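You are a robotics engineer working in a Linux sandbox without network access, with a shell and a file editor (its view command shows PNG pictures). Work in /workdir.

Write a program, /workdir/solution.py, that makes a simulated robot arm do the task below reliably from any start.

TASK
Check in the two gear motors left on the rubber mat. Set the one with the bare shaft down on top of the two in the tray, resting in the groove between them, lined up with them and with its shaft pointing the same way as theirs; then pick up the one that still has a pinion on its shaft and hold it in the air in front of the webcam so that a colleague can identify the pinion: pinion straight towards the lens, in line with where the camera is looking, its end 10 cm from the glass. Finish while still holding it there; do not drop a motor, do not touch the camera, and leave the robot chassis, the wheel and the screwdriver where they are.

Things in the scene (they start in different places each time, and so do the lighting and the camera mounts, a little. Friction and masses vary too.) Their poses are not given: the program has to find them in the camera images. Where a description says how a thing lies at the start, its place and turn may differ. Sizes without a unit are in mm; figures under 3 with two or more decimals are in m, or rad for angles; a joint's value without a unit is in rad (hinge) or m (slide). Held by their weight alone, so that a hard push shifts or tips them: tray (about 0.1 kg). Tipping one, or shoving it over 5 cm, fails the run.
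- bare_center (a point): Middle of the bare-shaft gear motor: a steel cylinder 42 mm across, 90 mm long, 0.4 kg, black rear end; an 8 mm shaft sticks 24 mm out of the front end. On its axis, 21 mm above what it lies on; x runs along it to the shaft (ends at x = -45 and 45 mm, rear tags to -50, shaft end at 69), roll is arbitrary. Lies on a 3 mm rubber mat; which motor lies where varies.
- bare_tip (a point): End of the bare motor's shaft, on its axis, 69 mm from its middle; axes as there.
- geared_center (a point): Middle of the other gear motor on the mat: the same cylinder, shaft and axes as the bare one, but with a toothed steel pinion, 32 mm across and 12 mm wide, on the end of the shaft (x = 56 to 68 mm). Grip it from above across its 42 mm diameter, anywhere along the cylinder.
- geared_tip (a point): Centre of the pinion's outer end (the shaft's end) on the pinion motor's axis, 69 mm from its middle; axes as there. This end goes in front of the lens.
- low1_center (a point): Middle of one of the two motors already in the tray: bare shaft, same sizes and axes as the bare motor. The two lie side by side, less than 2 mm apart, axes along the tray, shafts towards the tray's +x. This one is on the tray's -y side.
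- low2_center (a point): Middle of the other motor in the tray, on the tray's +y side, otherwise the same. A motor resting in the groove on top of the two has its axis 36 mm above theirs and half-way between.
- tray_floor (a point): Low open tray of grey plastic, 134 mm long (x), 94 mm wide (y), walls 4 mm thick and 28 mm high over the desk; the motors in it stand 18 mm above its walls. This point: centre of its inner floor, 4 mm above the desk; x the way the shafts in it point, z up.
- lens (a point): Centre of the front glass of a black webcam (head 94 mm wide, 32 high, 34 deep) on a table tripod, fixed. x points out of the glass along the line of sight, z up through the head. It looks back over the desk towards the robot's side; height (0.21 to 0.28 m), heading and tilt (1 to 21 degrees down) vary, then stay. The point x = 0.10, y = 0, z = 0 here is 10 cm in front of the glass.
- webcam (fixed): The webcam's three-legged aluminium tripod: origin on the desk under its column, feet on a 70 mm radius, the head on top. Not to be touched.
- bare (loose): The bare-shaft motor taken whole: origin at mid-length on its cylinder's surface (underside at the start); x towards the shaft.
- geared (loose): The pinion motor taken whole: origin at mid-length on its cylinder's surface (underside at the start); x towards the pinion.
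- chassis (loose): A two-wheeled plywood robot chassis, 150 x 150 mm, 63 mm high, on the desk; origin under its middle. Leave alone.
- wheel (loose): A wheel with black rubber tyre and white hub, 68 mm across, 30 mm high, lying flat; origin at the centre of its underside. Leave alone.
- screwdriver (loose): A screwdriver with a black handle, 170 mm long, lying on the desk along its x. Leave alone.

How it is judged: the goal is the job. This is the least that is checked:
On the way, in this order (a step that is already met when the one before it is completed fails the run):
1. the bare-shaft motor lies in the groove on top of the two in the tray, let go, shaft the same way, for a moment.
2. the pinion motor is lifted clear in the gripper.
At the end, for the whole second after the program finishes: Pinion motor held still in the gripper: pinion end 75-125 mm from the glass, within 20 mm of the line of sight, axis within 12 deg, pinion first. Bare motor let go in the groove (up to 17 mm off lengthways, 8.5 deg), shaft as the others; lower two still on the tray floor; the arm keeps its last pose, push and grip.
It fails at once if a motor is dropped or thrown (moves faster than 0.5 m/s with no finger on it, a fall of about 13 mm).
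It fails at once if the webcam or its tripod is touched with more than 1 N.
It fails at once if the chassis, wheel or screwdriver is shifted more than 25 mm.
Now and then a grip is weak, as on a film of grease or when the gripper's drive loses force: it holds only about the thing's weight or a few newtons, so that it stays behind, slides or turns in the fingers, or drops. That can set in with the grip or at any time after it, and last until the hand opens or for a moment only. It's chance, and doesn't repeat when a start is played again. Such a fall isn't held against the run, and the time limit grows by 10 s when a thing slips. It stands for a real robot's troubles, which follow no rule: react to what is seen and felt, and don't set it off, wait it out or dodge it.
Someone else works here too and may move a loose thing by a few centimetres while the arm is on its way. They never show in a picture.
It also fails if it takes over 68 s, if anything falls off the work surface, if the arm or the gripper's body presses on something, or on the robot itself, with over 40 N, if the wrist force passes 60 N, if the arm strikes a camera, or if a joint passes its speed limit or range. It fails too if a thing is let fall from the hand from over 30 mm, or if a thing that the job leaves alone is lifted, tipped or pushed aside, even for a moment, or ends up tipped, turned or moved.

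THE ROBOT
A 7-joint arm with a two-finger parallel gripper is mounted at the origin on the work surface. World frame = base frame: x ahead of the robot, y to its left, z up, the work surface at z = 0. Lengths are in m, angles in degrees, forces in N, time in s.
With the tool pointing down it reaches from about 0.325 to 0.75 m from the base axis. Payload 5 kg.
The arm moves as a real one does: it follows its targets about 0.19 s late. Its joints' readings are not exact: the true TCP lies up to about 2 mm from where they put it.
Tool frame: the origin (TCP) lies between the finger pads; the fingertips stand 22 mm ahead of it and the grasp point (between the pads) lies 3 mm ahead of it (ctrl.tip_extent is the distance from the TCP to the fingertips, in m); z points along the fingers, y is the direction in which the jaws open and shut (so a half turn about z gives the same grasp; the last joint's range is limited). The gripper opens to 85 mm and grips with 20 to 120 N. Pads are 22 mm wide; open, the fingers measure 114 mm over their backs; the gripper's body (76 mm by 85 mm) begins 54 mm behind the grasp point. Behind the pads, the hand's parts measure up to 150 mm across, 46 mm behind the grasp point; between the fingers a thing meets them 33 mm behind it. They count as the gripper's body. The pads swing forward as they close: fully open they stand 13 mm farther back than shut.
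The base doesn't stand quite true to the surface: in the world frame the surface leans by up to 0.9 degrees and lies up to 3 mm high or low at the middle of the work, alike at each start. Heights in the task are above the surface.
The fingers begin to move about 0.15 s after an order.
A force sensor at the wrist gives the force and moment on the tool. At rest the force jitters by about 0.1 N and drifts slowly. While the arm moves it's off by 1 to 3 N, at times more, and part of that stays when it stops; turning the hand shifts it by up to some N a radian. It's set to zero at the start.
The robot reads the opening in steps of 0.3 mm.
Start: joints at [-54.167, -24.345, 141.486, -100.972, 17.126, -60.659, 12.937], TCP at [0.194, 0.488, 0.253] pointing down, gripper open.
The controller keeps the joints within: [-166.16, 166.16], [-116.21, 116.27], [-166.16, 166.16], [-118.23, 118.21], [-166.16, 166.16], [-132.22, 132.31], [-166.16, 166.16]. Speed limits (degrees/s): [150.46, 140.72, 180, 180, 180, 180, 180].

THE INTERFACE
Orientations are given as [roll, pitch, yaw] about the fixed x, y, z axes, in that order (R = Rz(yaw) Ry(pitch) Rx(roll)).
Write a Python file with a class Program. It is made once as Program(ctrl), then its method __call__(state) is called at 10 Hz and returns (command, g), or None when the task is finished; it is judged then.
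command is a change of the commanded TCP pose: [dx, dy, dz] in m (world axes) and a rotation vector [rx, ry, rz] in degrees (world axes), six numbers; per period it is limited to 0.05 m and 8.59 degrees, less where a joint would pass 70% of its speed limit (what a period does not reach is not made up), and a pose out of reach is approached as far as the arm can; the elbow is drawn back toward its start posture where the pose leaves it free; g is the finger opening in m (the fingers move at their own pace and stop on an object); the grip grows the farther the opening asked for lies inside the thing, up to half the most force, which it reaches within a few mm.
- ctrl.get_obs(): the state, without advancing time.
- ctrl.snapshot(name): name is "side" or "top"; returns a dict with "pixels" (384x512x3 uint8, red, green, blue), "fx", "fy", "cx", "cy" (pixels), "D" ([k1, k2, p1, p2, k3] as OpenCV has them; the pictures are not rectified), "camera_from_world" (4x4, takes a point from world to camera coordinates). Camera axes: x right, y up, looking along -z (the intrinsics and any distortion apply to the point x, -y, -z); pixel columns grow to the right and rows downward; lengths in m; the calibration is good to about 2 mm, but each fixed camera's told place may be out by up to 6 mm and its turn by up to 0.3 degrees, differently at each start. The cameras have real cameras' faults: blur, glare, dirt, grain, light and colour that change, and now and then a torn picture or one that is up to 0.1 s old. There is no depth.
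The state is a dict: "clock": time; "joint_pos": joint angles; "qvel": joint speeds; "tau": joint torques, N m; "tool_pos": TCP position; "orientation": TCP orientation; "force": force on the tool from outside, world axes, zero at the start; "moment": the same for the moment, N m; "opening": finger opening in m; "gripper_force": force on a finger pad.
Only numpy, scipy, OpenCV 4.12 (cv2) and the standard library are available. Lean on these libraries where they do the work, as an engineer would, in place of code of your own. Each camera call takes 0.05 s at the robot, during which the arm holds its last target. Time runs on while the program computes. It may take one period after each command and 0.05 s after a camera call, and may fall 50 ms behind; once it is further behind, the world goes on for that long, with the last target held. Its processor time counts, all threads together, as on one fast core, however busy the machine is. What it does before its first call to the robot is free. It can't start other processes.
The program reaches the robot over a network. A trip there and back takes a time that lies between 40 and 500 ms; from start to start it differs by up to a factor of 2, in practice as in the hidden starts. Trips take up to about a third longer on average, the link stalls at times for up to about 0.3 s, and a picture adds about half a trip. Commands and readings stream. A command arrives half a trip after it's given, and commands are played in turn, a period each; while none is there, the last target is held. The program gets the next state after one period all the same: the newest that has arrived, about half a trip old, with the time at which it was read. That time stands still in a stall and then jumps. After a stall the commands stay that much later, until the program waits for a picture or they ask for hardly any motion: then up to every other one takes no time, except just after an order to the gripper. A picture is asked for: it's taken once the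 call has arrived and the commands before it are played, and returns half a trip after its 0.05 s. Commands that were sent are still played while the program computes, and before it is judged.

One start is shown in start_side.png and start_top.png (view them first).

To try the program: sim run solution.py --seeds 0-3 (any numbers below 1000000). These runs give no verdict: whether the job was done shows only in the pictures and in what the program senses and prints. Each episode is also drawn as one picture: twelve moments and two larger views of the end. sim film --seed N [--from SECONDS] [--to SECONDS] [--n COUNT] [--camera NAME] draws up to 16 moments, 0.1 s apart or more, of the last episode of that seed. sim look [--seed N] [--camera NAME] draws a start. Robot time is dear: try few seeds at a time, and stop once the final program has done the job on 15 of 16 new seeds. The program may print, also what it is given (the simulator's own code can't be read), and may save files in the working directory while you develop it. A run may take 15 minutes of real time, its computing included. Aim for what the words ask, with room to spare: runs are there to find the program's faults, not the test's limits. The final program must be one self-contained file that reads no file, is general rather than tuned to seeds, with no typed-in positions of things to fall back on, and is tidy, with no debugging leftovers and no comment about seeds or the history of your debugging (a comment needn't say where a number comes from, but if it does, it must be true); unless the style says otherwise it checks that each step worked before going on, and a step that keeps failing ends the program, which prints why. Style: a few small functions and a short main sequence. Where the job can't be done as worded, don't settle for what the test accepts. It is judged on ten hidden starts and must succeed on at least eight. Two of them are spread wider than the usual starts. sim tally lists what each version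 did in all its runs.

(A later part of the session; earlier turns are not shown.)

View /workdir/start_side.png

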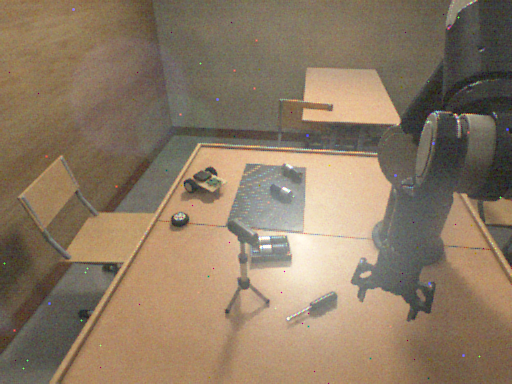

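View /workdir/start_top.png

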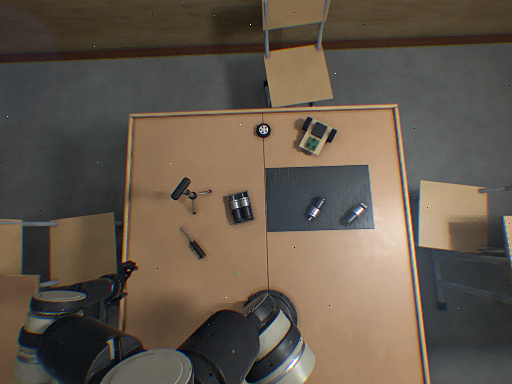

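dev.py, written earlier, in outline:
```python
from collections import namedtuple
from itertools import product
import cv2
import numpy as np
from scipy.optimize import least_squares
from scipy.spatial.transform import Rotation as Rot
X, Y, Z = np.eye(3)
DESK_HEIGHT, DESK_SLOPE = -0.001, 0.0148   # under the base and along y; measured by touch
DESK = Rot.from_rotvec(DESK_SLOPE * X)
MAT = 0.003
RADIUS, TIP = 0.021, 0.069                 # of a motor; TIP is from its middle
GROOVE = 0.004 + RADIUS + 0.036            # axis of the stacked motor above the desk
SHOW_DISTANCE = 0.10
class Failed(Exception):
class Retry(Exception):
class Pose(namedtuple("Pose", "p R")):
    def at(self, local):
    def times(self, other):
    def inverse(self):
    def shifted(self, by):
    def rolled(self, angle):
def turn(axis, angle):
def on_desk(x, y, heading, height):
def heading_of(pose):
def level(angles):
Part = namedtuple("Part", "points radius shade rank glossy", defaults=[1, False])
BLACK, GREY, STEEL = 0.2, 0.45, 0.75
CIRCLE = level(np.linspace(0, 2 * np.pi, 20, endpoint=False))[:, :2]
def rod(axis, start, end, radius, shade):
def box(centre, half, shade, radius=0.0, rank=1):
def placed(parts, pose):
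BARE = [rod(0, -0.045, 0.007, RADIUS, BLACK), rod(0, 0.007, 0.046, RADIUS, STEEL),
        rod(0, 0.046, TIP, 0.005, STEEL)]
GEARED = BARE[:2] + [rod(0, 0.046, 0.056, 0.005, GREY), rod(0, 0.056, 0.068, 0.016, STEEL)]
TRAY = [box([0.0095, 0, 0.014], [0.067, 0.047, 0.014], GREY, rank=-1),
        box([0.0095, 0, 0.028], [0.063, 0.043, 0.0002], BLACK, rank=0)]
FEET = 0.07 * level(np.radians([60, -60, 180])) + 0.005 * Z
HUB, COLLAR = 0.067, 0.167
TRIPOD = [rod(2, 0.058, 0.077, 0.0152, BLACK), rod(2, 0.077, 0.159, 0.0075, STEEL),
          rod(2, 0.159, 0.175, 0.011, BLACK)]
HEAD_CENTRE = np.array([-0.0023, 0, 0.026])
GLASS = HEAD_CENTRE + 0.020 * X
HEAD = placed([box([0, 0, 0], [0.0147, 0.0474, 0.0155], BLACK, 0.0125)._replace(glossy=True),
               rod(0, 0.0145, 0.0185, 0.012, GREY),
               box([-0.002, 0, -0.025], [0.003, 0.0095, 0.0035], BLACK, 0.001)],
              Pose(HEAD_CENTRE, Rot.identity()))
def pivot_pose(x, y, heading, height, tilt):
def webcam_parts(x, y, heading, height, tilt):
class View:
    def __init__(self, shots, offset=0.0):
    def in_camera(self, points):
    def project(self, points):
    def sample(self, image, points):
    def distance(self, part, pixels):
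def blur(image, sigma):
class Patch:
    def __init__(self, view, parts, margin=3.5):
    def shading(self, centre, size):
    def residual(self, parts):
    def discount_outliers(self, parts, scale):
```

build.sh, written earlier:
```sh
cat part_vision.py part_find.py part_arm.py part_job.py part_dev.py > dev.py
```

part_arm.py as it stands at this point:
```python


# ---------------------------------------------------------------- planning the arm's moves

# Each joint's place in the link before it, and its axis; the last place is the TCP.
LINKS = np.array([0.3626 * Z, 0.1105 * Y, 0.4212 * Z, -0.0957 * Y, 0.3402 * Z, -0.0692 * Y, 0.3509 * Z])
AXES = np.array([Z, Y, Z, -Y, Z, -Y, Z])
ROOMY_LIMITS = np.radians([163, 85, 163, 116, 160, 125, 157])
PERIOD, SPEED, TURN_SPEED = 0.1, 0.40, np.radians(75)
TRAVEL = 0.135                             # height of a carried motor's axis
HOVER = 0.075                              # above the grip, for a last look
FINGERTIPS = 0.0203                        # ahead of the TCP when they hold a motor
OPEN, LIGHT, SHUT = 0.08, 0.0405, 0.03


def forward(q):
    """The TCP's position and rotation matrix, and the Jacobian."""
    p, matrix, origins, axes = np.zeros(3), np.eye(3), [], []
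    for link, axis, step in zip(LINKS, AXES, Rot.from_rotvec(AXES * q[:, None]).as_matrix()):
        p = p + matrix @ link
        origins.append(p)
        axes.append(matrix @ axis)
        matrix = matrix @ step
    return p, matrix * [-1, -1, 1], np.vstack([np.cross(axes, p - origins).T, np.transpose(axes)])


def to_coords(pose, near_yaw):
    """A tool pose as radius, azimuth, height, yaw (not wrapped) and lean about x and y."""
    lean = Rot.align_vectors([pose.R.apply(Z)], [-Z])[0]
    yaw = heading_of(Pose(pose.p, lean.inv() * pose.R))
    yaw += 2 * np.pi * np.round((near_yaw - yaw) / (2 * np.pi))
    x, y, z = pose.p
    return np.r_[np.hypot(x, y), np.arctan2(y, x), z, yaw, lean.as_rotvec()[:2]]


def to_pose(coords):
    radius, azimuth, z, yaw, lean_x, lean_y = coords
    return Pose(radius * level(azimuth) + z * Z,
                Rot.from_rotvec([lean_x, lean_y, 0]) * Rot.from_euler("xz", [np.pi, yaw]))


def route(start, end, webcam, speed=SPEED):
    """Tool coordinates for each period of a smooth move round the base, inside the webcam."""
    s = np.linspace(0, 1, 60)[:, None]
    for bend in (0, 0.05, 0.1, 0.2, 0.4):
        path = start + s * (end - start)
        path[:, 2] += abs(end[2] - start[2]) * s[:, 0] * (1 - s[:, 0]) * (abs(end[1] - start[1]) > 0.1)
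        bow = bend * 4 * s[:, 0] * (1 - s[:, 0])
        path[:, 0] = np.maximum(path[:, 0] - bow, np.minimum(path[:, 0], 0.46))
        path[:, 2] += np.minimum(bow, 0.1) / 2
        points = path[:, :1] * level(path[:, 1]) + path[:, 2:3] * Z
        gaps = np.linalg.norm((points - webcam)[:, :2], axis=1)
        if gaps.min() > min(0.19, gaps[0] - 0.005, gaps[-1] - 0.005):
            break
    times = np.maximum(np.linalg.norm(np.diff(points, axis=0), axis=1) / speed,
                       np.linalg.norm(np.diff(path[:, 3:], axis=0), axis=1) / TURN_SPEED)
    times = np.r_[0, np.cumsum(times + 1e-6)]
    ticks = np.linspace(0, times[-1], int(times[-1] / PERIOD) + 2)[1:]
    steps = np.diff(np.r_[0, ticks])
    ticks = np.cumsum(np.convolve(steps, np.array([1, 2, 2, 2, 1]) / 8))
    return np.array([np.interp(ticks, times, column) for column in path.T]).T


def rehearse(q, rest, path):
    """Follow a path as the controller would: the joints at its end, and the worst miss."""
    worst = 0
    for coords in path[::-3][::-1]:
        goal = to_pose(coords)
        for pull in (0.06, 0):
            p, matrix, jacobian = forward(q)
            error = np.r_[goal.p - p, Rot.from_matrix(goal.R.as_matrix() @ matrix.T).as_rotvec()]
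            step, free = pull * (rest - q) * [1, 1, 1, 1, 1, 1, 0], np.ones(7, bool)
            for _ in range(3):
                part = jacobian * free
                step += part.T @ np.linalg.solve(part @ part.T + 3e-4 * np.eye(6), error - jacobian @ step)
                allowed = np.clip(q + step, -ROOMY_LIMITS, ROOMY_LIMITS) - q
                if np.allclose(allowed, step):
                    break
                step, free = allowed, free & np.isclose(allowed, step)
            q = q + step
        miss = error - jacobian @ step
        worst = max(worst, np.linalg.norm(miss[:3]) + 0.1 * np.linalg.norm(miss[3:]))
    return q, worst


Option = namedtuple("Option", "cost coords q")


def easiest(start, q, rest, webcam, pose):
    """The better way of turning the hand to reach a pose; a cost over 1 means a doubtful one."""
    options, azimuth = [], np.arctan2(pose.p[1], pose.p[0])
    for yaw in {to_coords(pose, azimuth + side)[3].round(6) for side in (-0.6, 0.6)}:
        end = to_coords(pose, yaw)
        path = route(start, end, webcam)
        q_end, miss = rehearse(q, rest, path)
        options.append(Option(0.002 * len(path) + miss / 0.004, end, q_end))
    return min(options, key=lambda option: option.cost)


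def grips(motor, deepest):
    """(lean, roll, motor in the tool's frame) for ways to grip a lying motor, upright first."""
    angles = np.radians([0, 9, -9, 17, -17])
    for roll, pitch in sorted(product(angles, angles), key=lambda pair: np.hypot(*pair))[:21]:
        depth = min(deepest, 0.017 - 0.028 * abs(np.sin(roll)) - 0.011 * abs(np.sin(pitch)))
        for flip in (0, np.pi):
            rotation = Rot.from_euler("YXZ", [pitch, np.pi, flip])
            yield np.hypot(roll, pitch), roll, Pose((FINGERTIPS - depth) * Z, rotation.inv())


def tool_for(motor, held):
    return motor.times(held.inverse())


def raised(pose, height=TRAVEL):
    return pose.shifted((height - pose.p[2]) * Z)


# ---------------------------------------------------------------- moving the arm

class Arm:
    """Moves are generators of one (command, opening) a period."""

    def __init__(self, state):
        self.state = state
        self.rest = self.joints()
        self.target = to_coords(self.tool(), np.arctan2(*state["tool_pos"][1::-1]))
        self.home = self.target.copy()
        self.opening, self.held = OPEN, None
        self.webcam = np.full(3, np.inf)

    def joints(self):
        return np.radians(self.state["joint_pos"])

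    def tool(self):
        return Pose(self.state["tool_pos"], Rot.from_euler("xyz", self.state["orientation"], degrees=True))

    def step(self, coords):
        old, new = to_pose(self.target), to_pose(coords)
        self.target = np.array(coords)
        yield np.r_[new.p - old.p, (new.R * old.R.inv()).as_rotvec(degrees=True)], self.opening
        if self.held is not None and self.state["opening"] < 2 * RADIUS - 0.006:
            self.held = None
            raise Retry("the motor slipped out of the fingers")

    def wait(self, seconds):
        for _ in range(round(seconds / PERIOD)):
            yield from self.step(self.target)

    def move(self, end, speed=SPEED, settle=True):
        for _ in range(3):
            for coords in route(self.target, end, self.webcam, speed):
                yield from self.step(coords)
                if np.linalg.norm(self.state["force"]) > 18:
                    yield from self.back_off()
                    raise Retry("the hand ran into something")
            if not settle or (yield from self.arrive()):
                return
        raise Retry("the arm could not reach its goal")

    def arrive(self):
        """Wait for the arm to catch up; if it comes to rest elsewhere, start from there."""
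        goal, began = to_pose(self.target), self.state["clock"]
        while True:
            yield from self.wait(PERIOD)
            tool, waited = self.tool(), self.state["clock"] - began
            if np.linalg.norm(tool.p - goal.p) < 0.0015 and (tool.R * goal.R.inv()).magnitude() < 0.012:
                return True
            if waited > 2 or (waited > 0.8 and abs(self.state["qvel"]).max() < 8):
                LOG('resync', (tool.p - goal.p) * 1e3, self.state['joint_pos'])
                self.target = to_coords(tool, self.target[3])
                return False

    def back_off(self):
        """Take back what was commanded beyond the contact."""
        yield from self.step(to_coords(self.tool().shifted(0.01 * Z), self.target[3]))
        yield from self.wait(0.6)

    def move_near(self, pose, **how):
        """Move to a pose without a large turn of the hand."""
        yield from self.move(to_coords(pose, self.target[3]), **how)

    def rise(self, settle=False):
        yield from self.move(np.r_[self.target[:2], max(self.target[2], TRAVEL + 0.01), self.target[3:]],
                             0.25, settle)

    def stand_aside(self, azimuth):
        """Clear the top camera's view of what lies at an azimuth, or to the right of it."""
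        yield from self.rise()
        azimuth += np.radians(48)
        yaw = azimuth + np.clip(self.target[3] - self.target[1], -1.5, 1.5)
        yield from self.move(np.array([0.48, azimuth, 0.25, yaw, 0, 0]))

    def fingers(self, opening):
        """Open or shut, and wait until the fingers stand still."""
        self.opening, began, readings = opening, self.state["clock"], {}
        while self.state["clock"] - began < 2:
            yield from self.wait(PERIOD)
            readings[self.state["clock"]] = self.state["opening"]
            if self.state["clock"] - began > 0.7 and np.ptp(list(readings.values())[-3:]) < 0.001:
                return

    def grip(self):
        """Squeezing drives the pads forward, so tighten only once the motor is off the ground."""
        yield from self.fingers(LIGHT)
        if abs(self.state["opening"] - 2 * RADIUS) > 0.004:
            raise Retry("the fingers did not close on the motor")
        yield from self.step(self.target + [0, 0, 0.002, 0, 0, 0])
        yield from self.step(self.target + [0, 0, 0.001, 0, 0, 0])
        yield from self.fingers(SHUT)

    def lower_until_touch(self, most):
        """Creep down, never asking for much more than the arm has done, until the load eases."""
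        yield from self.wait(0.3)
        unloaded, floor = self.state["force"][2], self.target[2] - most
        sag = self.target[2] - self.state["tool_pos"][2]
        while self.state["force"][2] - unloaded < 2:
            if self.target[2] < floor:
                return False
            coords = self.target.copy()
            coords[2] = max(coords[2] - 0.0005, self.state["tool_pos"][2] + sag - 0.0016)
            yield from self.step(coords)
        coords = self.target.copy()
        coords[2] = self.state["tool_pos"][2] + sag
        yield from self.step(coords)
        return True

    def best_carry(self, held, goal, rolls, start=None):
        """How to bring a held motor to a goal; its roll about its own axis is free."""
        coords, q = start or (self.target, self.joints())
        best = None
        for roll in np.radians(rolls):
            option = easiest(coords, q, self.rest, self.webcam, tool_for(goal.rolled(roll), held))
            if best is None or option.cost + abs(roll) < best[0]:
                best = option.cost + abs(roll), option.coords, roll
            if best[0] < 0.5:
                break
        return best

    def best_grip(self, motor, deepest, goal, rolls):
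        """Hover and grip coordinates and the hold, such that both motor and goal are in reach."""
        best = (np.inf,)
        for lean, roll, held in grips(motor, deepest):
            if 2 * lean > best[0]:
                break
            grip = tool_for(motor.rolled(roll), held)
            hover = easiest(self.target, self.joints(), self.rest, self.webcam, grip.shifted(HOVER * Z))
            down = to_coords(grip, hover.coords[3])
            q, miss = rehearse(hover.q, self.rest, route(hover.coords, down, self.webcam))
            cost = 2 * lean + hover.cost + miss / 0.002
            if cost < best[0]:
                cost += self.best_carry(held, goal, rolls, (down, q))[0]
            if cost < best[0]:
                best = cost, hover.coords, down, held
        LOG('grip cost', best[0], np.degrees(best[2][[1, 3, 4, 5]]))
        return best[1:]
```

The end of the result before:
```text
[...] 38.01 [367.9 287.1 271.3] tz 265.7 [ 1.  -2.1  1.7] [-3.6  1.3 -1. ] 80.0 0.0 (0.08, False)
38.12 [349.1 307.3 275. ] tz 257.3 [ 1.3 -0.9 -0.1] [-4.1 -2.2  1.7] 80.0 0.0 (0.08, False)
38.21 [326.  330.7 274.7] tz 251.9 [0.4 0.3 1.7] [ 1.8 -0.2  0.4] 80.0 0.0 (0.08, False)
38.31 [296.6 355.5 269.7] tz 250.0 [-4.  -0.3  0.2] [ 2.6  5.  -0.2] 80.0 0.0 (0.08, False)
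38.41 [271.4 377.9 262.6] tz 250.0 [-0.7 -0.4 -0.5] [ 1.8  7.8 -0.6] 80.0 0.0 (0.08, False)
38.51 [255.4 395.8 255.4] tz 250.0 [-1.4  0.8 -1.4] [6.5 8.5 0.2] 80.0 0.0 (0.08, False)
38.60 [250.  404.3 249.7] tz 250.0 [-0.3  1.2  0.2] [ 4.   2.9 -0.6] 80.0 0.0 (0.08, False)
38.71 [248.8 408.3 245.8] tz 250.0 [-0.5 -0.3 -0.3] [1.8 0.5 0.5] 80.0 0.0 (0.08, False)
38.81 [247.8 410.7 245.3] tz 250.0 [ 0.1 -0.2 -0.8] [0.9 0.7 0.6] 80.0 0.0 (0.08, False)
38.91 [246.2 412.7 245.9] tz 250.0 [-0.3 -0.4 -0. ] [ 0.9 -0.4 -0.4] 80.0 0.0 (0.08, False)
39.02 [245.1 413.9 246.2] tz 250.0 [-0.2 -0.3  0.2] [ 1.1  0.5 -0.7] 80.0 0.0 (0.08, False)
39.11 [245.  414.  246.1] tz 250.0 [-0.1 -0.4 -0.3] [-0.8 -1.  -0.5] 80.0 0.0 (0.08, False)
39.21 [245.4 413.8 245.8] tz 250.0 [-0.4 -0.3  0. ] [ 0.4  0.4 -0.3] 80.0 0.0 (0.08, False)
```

```bash
cd /workdir; sed -i 's/np.minimum(path\[:, 0\], 0.46)/np.minimum(path[:, 0], 0.48)/; s/np.array(\[0.48, azimuth, 0.25/np.array([0.52, azimuth, 0.25/; s/< 0.0015 and (tool.R/< 0.002 and (tool.R/; s/waited > 0.8 and abs/waited > 1.2 and abs/' part_arm.py; sh build.sh
python3 - <<'E'
import pickle,glob,numpy as np
R=pickle.load(open(glob.glob('runs/*294.234*')[0],'rb'))
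for st,t,h in R['states']:
    if 36.8<st['clock']<38.5: print(st['joint_pos'].round(0),st['qvel'].round(0))
E
rm runs/*; sim run dev.py --seeds 3-6
cat > ov.py <<'E'
from dev import *
import glob,sys
T=[]
for f in sorted(glob.glob('runs/*.pkl'))[-int(sys.argv[1]):]:
    R=pickle.load(open(f,'rb'))
    for v in R['views']:
        if v['held'] is None or v['cam']!='side': continue
        V=View(v['shots'],v['offsets'][1]);st=v['state'];m=Pose(st['tool_pos'],Rot.from_euler('xyz',st['orientation'],degrees=True)).times(Pose(*v['held']))
        c=V.project(m.p).astype(int)-30;im=cv2.resize((255*(V.rgb[c[1]:c[1]+60,c[0]:c[0]+60,::-1]/255)**.7).astype('u1'),None,fx=8,fy=8,interpolation=cv2.INTER_CUBIC)
        for p in placed(BARE if 'bare' in v['motors'] else GEARED,m): cv2.polylines(im,[cv2.convexHull(((V.project(p.points)-c+.5)*8).astype('i4'))],True,(0,255,0),1)
        T.append(im)
T+=[T[0]*0]*(-len(T)%4);cv2.imwrite('a.png',np.vstack([np.hstack(T[i:i+4]) for i in range(0,len(T),4)]))
E
python3 ov.py 4
```

View /workdir/a.png

```text
[-118.  -42.  150.  -98.   20.  -41.   45.] [ 2.  4. -3.  1. -2. -7.  1.]
[-117.  -41.  149.  -98.   19.  -41.   45.] [ 4.  2. -3. -3. -2. -3.  1.]
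[-116.  -41.  149.  -99.   19.  -42.   45.] [ 15.   9.  -6. -14.  -4.  -3.   3.]
[-114.  -40.  148. -100.   19.  -42.   46.] [ 28.  20. -11. -21.  -6.  -5.   6.]
[-111.  -37.  147. -103.   18.  -43.   46.] [ 44.  32. -18. -29. -11.  -8.  10.]
[-105.  -33.  145. -106.   17.  -44.   48.] [ 60.  42. -25. -34. -16. -12.  15.]
[ -98.  -28.  141. -110.   15.  -45.   50.] [ 74.  48. -33. -34. -22. -17.  21.]
[ -91.  -24.  138. -112.   13.  -47.   52.] [ 85.  51. -41. -32. -25. -21.  21.]
[ -83.  -20.  134. -115.   11.  -49.   53.] [ 96.  45. -63. -24. -14. -22.   6.]
[ -83.  -20.  134. -115.   11.  -49.   53.] [ 96.  45. -63. -24. -14. -22.   6.]
[ -62.  -16.  117. -117.   12.  -54.   49.] [ 79.  -2. -55.   3.   6. -24. -16.]
[ -56.  -16.  113. -117.   12.  -56.   48.] [ 34.  -3. -15.   4.   3. -12.  -8.]
[ -54.  -16.  112. -116.   12.  -57.   47.] [ 23.   0.  -6.   8.   4. -15.  -8.]
[ -51.  -16.  112. -115.   13.  -59.   46.] [29.  1.  4.  8.  7. -9. -7.]
[ -48.  -16.  113. -115.   14.  -59.   46.] [28. -1. 17.  3.  9. -2. -7.]
[ -46.  -16.  116. -115.   15.  -59.   45.] [17. -5. 29.  0. 12.  6. -7.]
[ -45.  -17.  119. -114.   16.  -58.   44.] [ -6. -12.  43.   8.  13.   8.  -6.]
seed 3: ran (38.28 s, 2.73 s of it while the program computed)
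  peaks (forces smoothed over 0.04 s; joint_speed as a share of its limit): {'wrist_N': 35.26, 'joint_speed': 0.43}; upsets: ['bare was moved 25 mm at 4.8 s']
  printed:
      file runs/r_1799220396.554_166.pkl
      [0.0] grip cost 0.154 [-22.17 -30.     0.85  -0.  ]
      [5.7] shift [-12.85  22.46] 0.979
      [5.7] grip cost 0.069 [-20.66 -30.     0.85  -0.  ]
      [13.8] shift [-0.  0.] 0.979
      [18.3] touch True [0.15 0.36 2.  ]
      [22.5] geared shift [-3.    1.    0.01] 0.0
      [22.5] stacked? [ 1.25 -3.2   2.97] 0.354 0.391
      [22.5] grip cost 0.506 [ -36.74 -142.45   -4.64    7.14]
      [27.6] shift [-0.  0.] 0.989
    Done: the bare motor is stacked and the pinion is held in front of the lens.
seed 4: ran (38.87 s, 2.96 s of it while the program computed)
  peaks (forces smoothed over 0.04 s; joint_speed as a share of its limit): {'wrist_N': 26.13, 'joint_speed': 0.43}
  printed:
      file runs/r_1799220396.574_98.pkl
      [0.0] grip cost 0.17 [-23.69 -45.     0.85  -0.  ]
      [5.9] shift [ 0.97 -1.31] 0.973
      [13.9] shift [-1.12 -1.09] 0.883
      [18.5] touch True [ 0.18 -0.03  0.48]
      [22.2] geared shift [1.   1.   0.01] 0.0
      [22.2] stacked? [-11.3   -0.71  -7.03] 0.314 0.34
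      [22.2] grip cost 0.48 [-35.18  52.54  -6.29   5.48]
      [28.2] shift [-0.78 -1.73] 0.976
    Done: the bare motor is stacked and the pinion is held in front of the lens.
seed 5: ran (36.92 s, 2.72 s of it while the program computed)
  peaks (forces smoothed over 0.04 s; joint_speed as a share of its limit): {'wrist_N': 33.16, 'joint_speed': 0.36}
  printed:
      file runs/r_1799220396.946_15.pkl
      [0.0] grip cost 0.195 [-34.7  -82.5    0.85  -0.  ]
      [5.8] shift [-0.  0.] 0.977
      [14.1] shift [-0.  0.] 0.963
      [20.1] touch True [ 0.19  0.22 -0.56]
      [23.6] geared shift [-3.    1.    0.01] 0.0
      [23.6] stacked? [-2.29  1.16 -3.7 ] 0.273 0.323
      [23.6] grip cost 0.145 [-14.83   0.     0.85   0.  ]
      [28.3] shift [0.67 1.37] 0.982
    Done: the bare motor is stacked and the pinion is held in front of the lens.
seed 6: ran (38.44 s, 2.87 s of it while the program computed)
  peaks (forces smoothed over 0.04 s; joint_speed as a share of its limit): {'wrist_N': 28.99, 'joint_speed': 0.57}
  printed:
      file runs/r_1799220396.757_541.pkl
      [0.0] grip cost 0.597 [-32.59 -82.51  -8.08  -1.17]
      [6.4] shift [-1.12  1.56] 0.984
      [13.0] shift [ 1.04 -1.65] 0.935
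      [17.9] touch True [0.19 0.26 0.3 ]
      [22.4] resync [ 5.1  -2.23 -1.8 ] [ -58.16  -24.09  140.59 -102.71   17.36  -59.28   34.66]
      [23.1] geared shift [1.   1.   0.01] 0.0
      [23.1] stacked? [-8.5   0.18 -2.89] 0.22 0.257
      [23.1] grip cost 0.218 [-19.68 -90.     0.85   0.  ]
      [28.2] shift [-0.81 -0.14] 0.96
    Done: the bare motor is stacked and the pinion is held in front of the lens.
seed 3 drawn, picture: /workdir/pics/film_46_3.png
seed 4 drawn, picture: /workdir/pics/film_46_4.png
seed 5 drawn, picture: /workdir/pics/film_46_5.png
seed 6 drawn, picture: /workdir/pics/film_46_6.png
4 run
```

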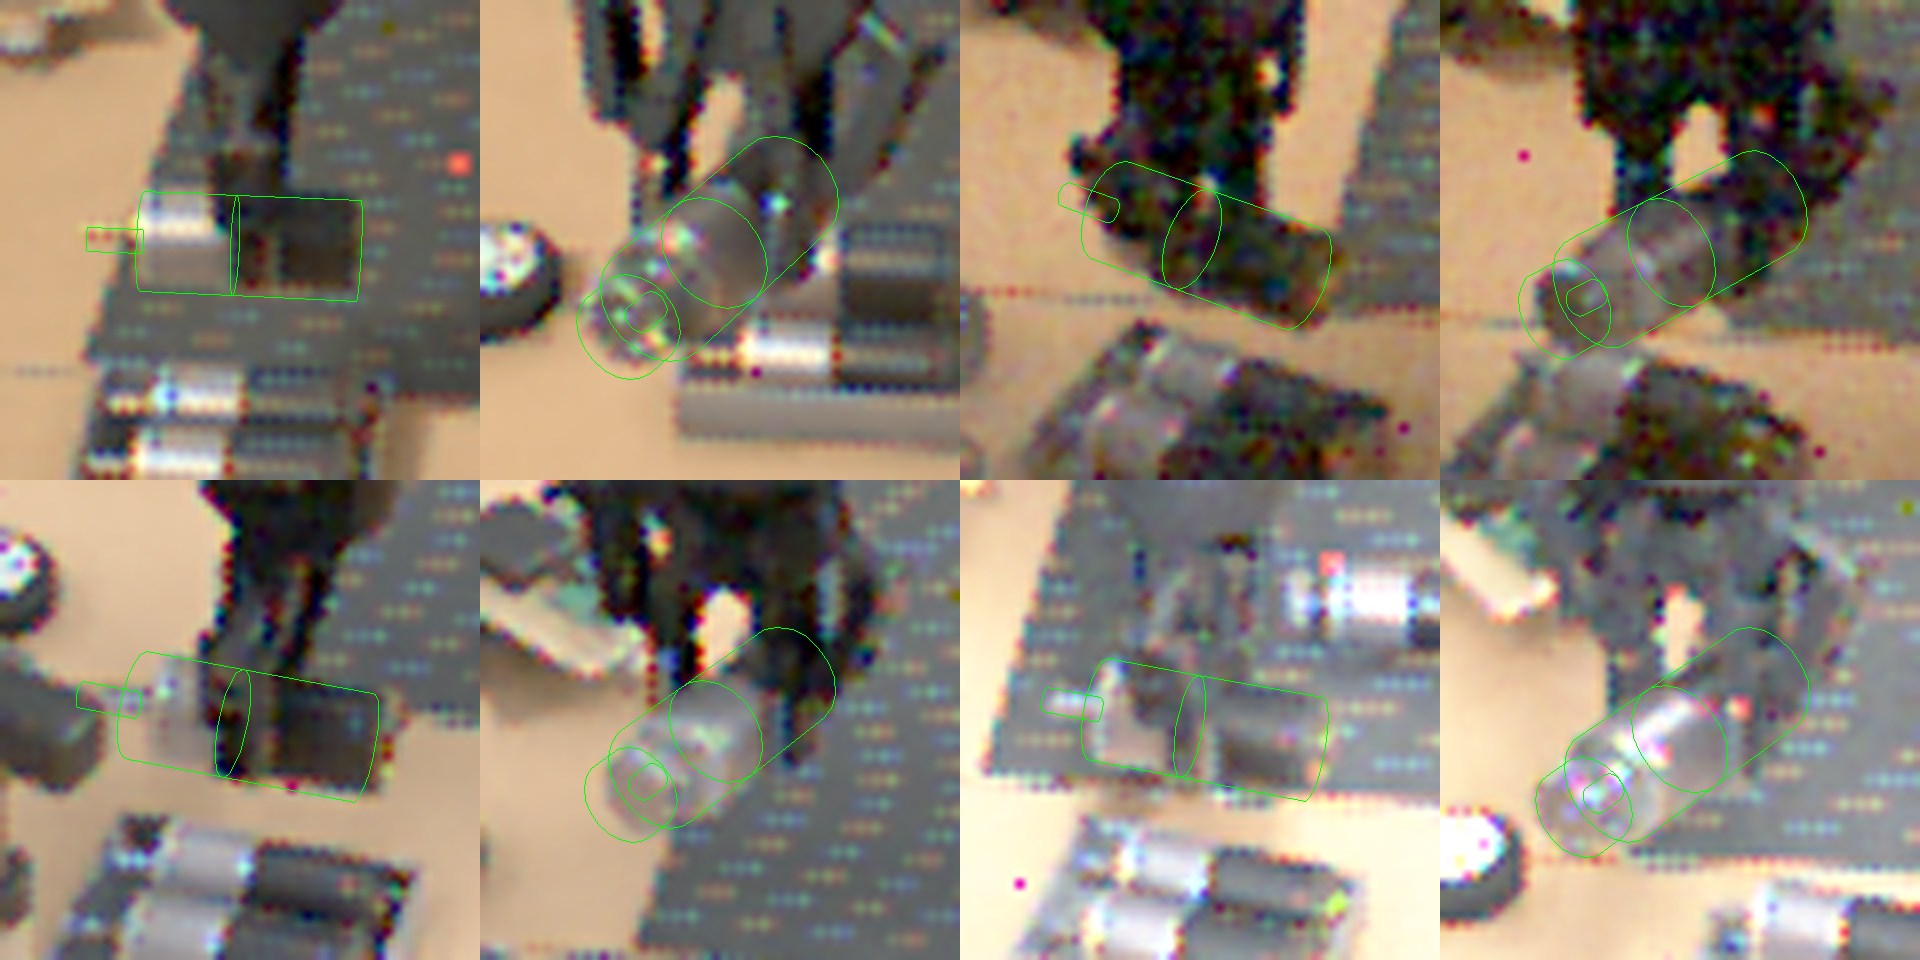

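```bash
cd /workdir; cat > pk.py <<'E'
import pickle,glob,numpy as np,sys
np.set_printoptions(precision=1,suppress=True,linewidth=200)
for f in sorted(glob.glob('runs/*.pkl'))[-int(sys.argv[1]):]:
    print(f)
    for st,t,h in pickle.load(open(f,'rb'))['states']:
        if np.linalg.norm(st['force'])>11: print('  %.1f'%st['clock'],st['tool_pos']*1e3,st['force'],'%.1f %.0f'%(st['opening']*1e3,st['gripper_force']),h)
E
python3 pk.py 4
cat > ov2.py <<'E'
from dev import *
import glob,sys
T=[]
for f in sorted(glob.glob('runs/*.pkl'))[-int(sys.argv[1]):]:
    R=pickle.load(open(f,'rb'));vs=R['views']
    i=[i for i,v in enumerate(vs) if v['cam']=='top' and v['tray'] is not None and v['held'] is None]
    if not i: continue
    i=i[-1];tray=Pose(*vs[i]['tray']);Vs=[View(vs[i+k]['shots'],vs[i]['offsets'][k]) for k in(0,1)];m=find_stacked(Vs,tray)
    for V in Vs:
        c=V.project(tray.p+.03*Z).astype(int)-30;im=cv2.resize((255*(V.rgb[c[1]:c[1]+60,c[0]:c[0]+60,::-1]/255)**.7).astype('u1'),None,fx=8,fy=8,interpolation=cv2.INTER_CUBIC)
        for p in placed(TRAY[:1],tray)+(placed(BARE,m) if m else []): cv2.polylines(im,[cv2.convexHull(((V.project(p.points)-c+.5)*8).astype('i4'))],True,(0,255,0),1)
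        T.append(im)
T+=[T[0]*0]*(-len(T)%4);cv2.imwrite('a.png',np.vstack([np.hstack(T[i:i+4]) for i in range(0,len(T),4)]))
E
python3 ov2.py 4
```

View /workdir/a.png

```text
runs/r_1799220396.554_166.pkl
  8.9 [ 564.4 -212.5   31.6] [-4.8  0.4 22.4] 41.0 27 (0.0405, False)
  9.0 [ 564.4 -212.5   31.6] [-4.9  0.9 22.5] 41.0 27 (0.0405, False)
  9.1 [ 564.4 -212.5   31.6] [-4.8  1.  22.3] 41.0 27 (0.0405, False)
  9.2 [ 564.4 -212.5   31.6] [-4.8  1.  22.4] 41.0 27 (0.0405, False)
  9.3 [ 564.4 -212.5   31.6] [-4.8  0.9 22.3] 41.0 27 (0.0405, False)
  18.3 [553.9  59.4  74.2] [-1.8  7.3 21.2] 40.0 65 (0.03, True)
  18.4 [554.   59.5  74. ] [-3.5  8.  35.8] 40.0 67 (0.08, False)
  18.5 [554.   59.5  74. ] [-2.3  9.8 29. ] 40.0 66 (0.08, False)
  29.9 [ 447.1 -333.3   24.8] [-3.8  2.1 29.6] 41.3 29 (0.0405, False)
  30.0 [ 447.1 -333.3   24.8] [-3.9  1.9 29.7] 41.3 29 (0.0405, False)
  30.1 [ 447.1 -333.3   24.8] [-3.9  2.  29.6] 41.3 29 (0.0405, False)
  30.2 [ 447.1 -333.3   24.8] [-3.9  2.  29.6] 41.3 29 (0.0405, False)
  30.3 [ 447.1 -333.3   24.8] [-3.9  2.4 29.2] 41.3 29 (0.0405, False)
runs/r_1799220396.574_98.pkl
  8.2 [ 545.4 -238.8   31.4] [-5.   5.2 25.2] 41.3 28 (0.0405, False)
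  8.3 [ 545.4 -238.8   31.4] [-5.1  5.2 25.2] 41.3 28 (0.0405, False)
  8.4 [ 545.4 -238.8   31.4] [-5.2  5.1 25.2] 41.3 28 (0.0405, False)
  8.5 [ 545.4 -238.8   31.4] [-5.   5.1 25.2] 41.3 28 (0.0405, False)
  8.6 [ 545.4 -238.8   31.3] [-5.   5.1 25.1] 41.3 28 (0.0405, False)
  18.6 [661.  111.9  73.2] [-1.9 -2.  17.1] 40.0 64 (0.08, False)
  18.7 [661.  111.9  73.2] [-2.4 -2.4 16.1] 40.0 64 (0.08, False)
  30.5 [ 479.1 -337.1   24.8] [-1.6  3.9 22.6] 41.3 29 (0.0405, False)
  30.6 [ 479.1 -337.1   24.8] [-1.8  3.8 22.5] 41.3 29 (0.0405, False)
  30.7 [ 479.1 -337.1   24.8] [-1.8  3.7 22.5] 41.3 29 (0.0405, False)
  30.8 [ 479.1 -337.1   24.8] [-1.9  3.7 22.5] 41.3 29 (0.0405, False)
  30.9 [ 479.1 -337.1   24.8] [-1.9  3.8 22.5] 41.3 29 (0.0405, False)
runs/r_1799220396.757_541.pkl
  8.8 [ 553.2 -353.2   29.6] [-6.8  1.6 28.4] 41.3 30 (0.0405, False)
  8.8 [ 553.2 -353.2   29.6] [-6.6  1.6 28.5] 41.3 30 (0.0405, False)
  8.9 [ 553.2 -353.2   29.6] [-6.6  1.7 28.4] 41.3 30 (0.0405, False)
  9.0 [ 553.2 -353.2   29.6] [-6.5  1.6 28.4] 41.3 30 (0.0405, False)
  9.2 [ 553.2 -353.2   29.6] [-6.7  1.8 28.3] 41.3 30 (0.0405, False)
  9.2 [ 553.2 -353.3   29.7] [-2.8  0.1 12.2] 41.3 29 (0.03, False)
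  18.1 [586.  165.1  73.7] [-3.4  0.6 19.4] 40.0 64 (0.08, False)
  18.1 [586.  165.1  73.7] [-3.5  0.8 19.9] 40.0 64 (0.08, False)
  30.6 [ 498.6 -178.    27.1] [-0.9  0.2 11.1] 41.3 29 (0.0405, False)
runs/r_1799220396.946_15.pkl
  8.0 [ 409.4 -283.    30.6] [-0.4  1.9 22.3] 41.0 27 (0.0405, False)
  8.1 [ 409.4 -283.    30.6] [-0.4  2.  22.3] 41.0 27 (0.0405, False)
  8.2 [ 409.4 -283.    30.6] [-0.4  1.9 22.3] 41.0 27 (0.0405, False)
  8.3 [ 409.4 -283.    30.6] [-0.4  1.9 22.3] 41.0 27 (0.0405, False)
  8.4 [ 409.4 -283.    30.6] [-0.4  1.9 22.2] 41.0 27 (0.0405, False)
  20.1 [522.6 110.3  72.4] [-3.4 -1.1 16.4] 40.0 65 (0.03, True)
  20.2 [522.7 110.3  72.3] [-5.5 -1.3 26.9] 40.0 66 (0.08, False)
  20.3 [522.8 110.3  72.2] [-7.8 -0.9 32.9] 40.0 67 (0.08, False)
  20.4 [522.9 110.3  72.3] [-6.3 -2.  18.3] 40.0 65 (0.08, False)
  30.4 [ 446.2 -117.9   27.9] [ 0.6  1.2 16.6] 41.3 26 (0.0405, False)
  30.5 [ 446.2 -117.9   27.9] [-0.8  2.  20.8] 41.3 29 (0.0405, False)
  30.6 [ 446.2 -117.9   27.9] [-0.7  2.  20.8] 41.3 29 (0.0405, False)
  30.7 [ 446.2 -117.9   27.9] [-0.7  1.9 20.8] 41.3 29 (0.0405, False)
  30.8 [ 446.2 -117.9   27.9] [-0.8  1.9 20.8] 41.3 29 (0.0405, False)
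  30.9 [ 446.2 -117.9   27.9] [-1.1  2.7 19.9] 41.3 29 (0.0405, False)
  [0.0] stacked? [ 1.25 -3.2   2.97] 0.354 0.391
  [0.0] stacked? [-11.3   -0.71  -7.03] 0.314 0.34
  [0.0] stacked? [-8.5   0.18 -2.89] 0.22 0.257
  [0.0] stacked? [-2.29  1.16 -3.7 ] 0.273 0.323
```

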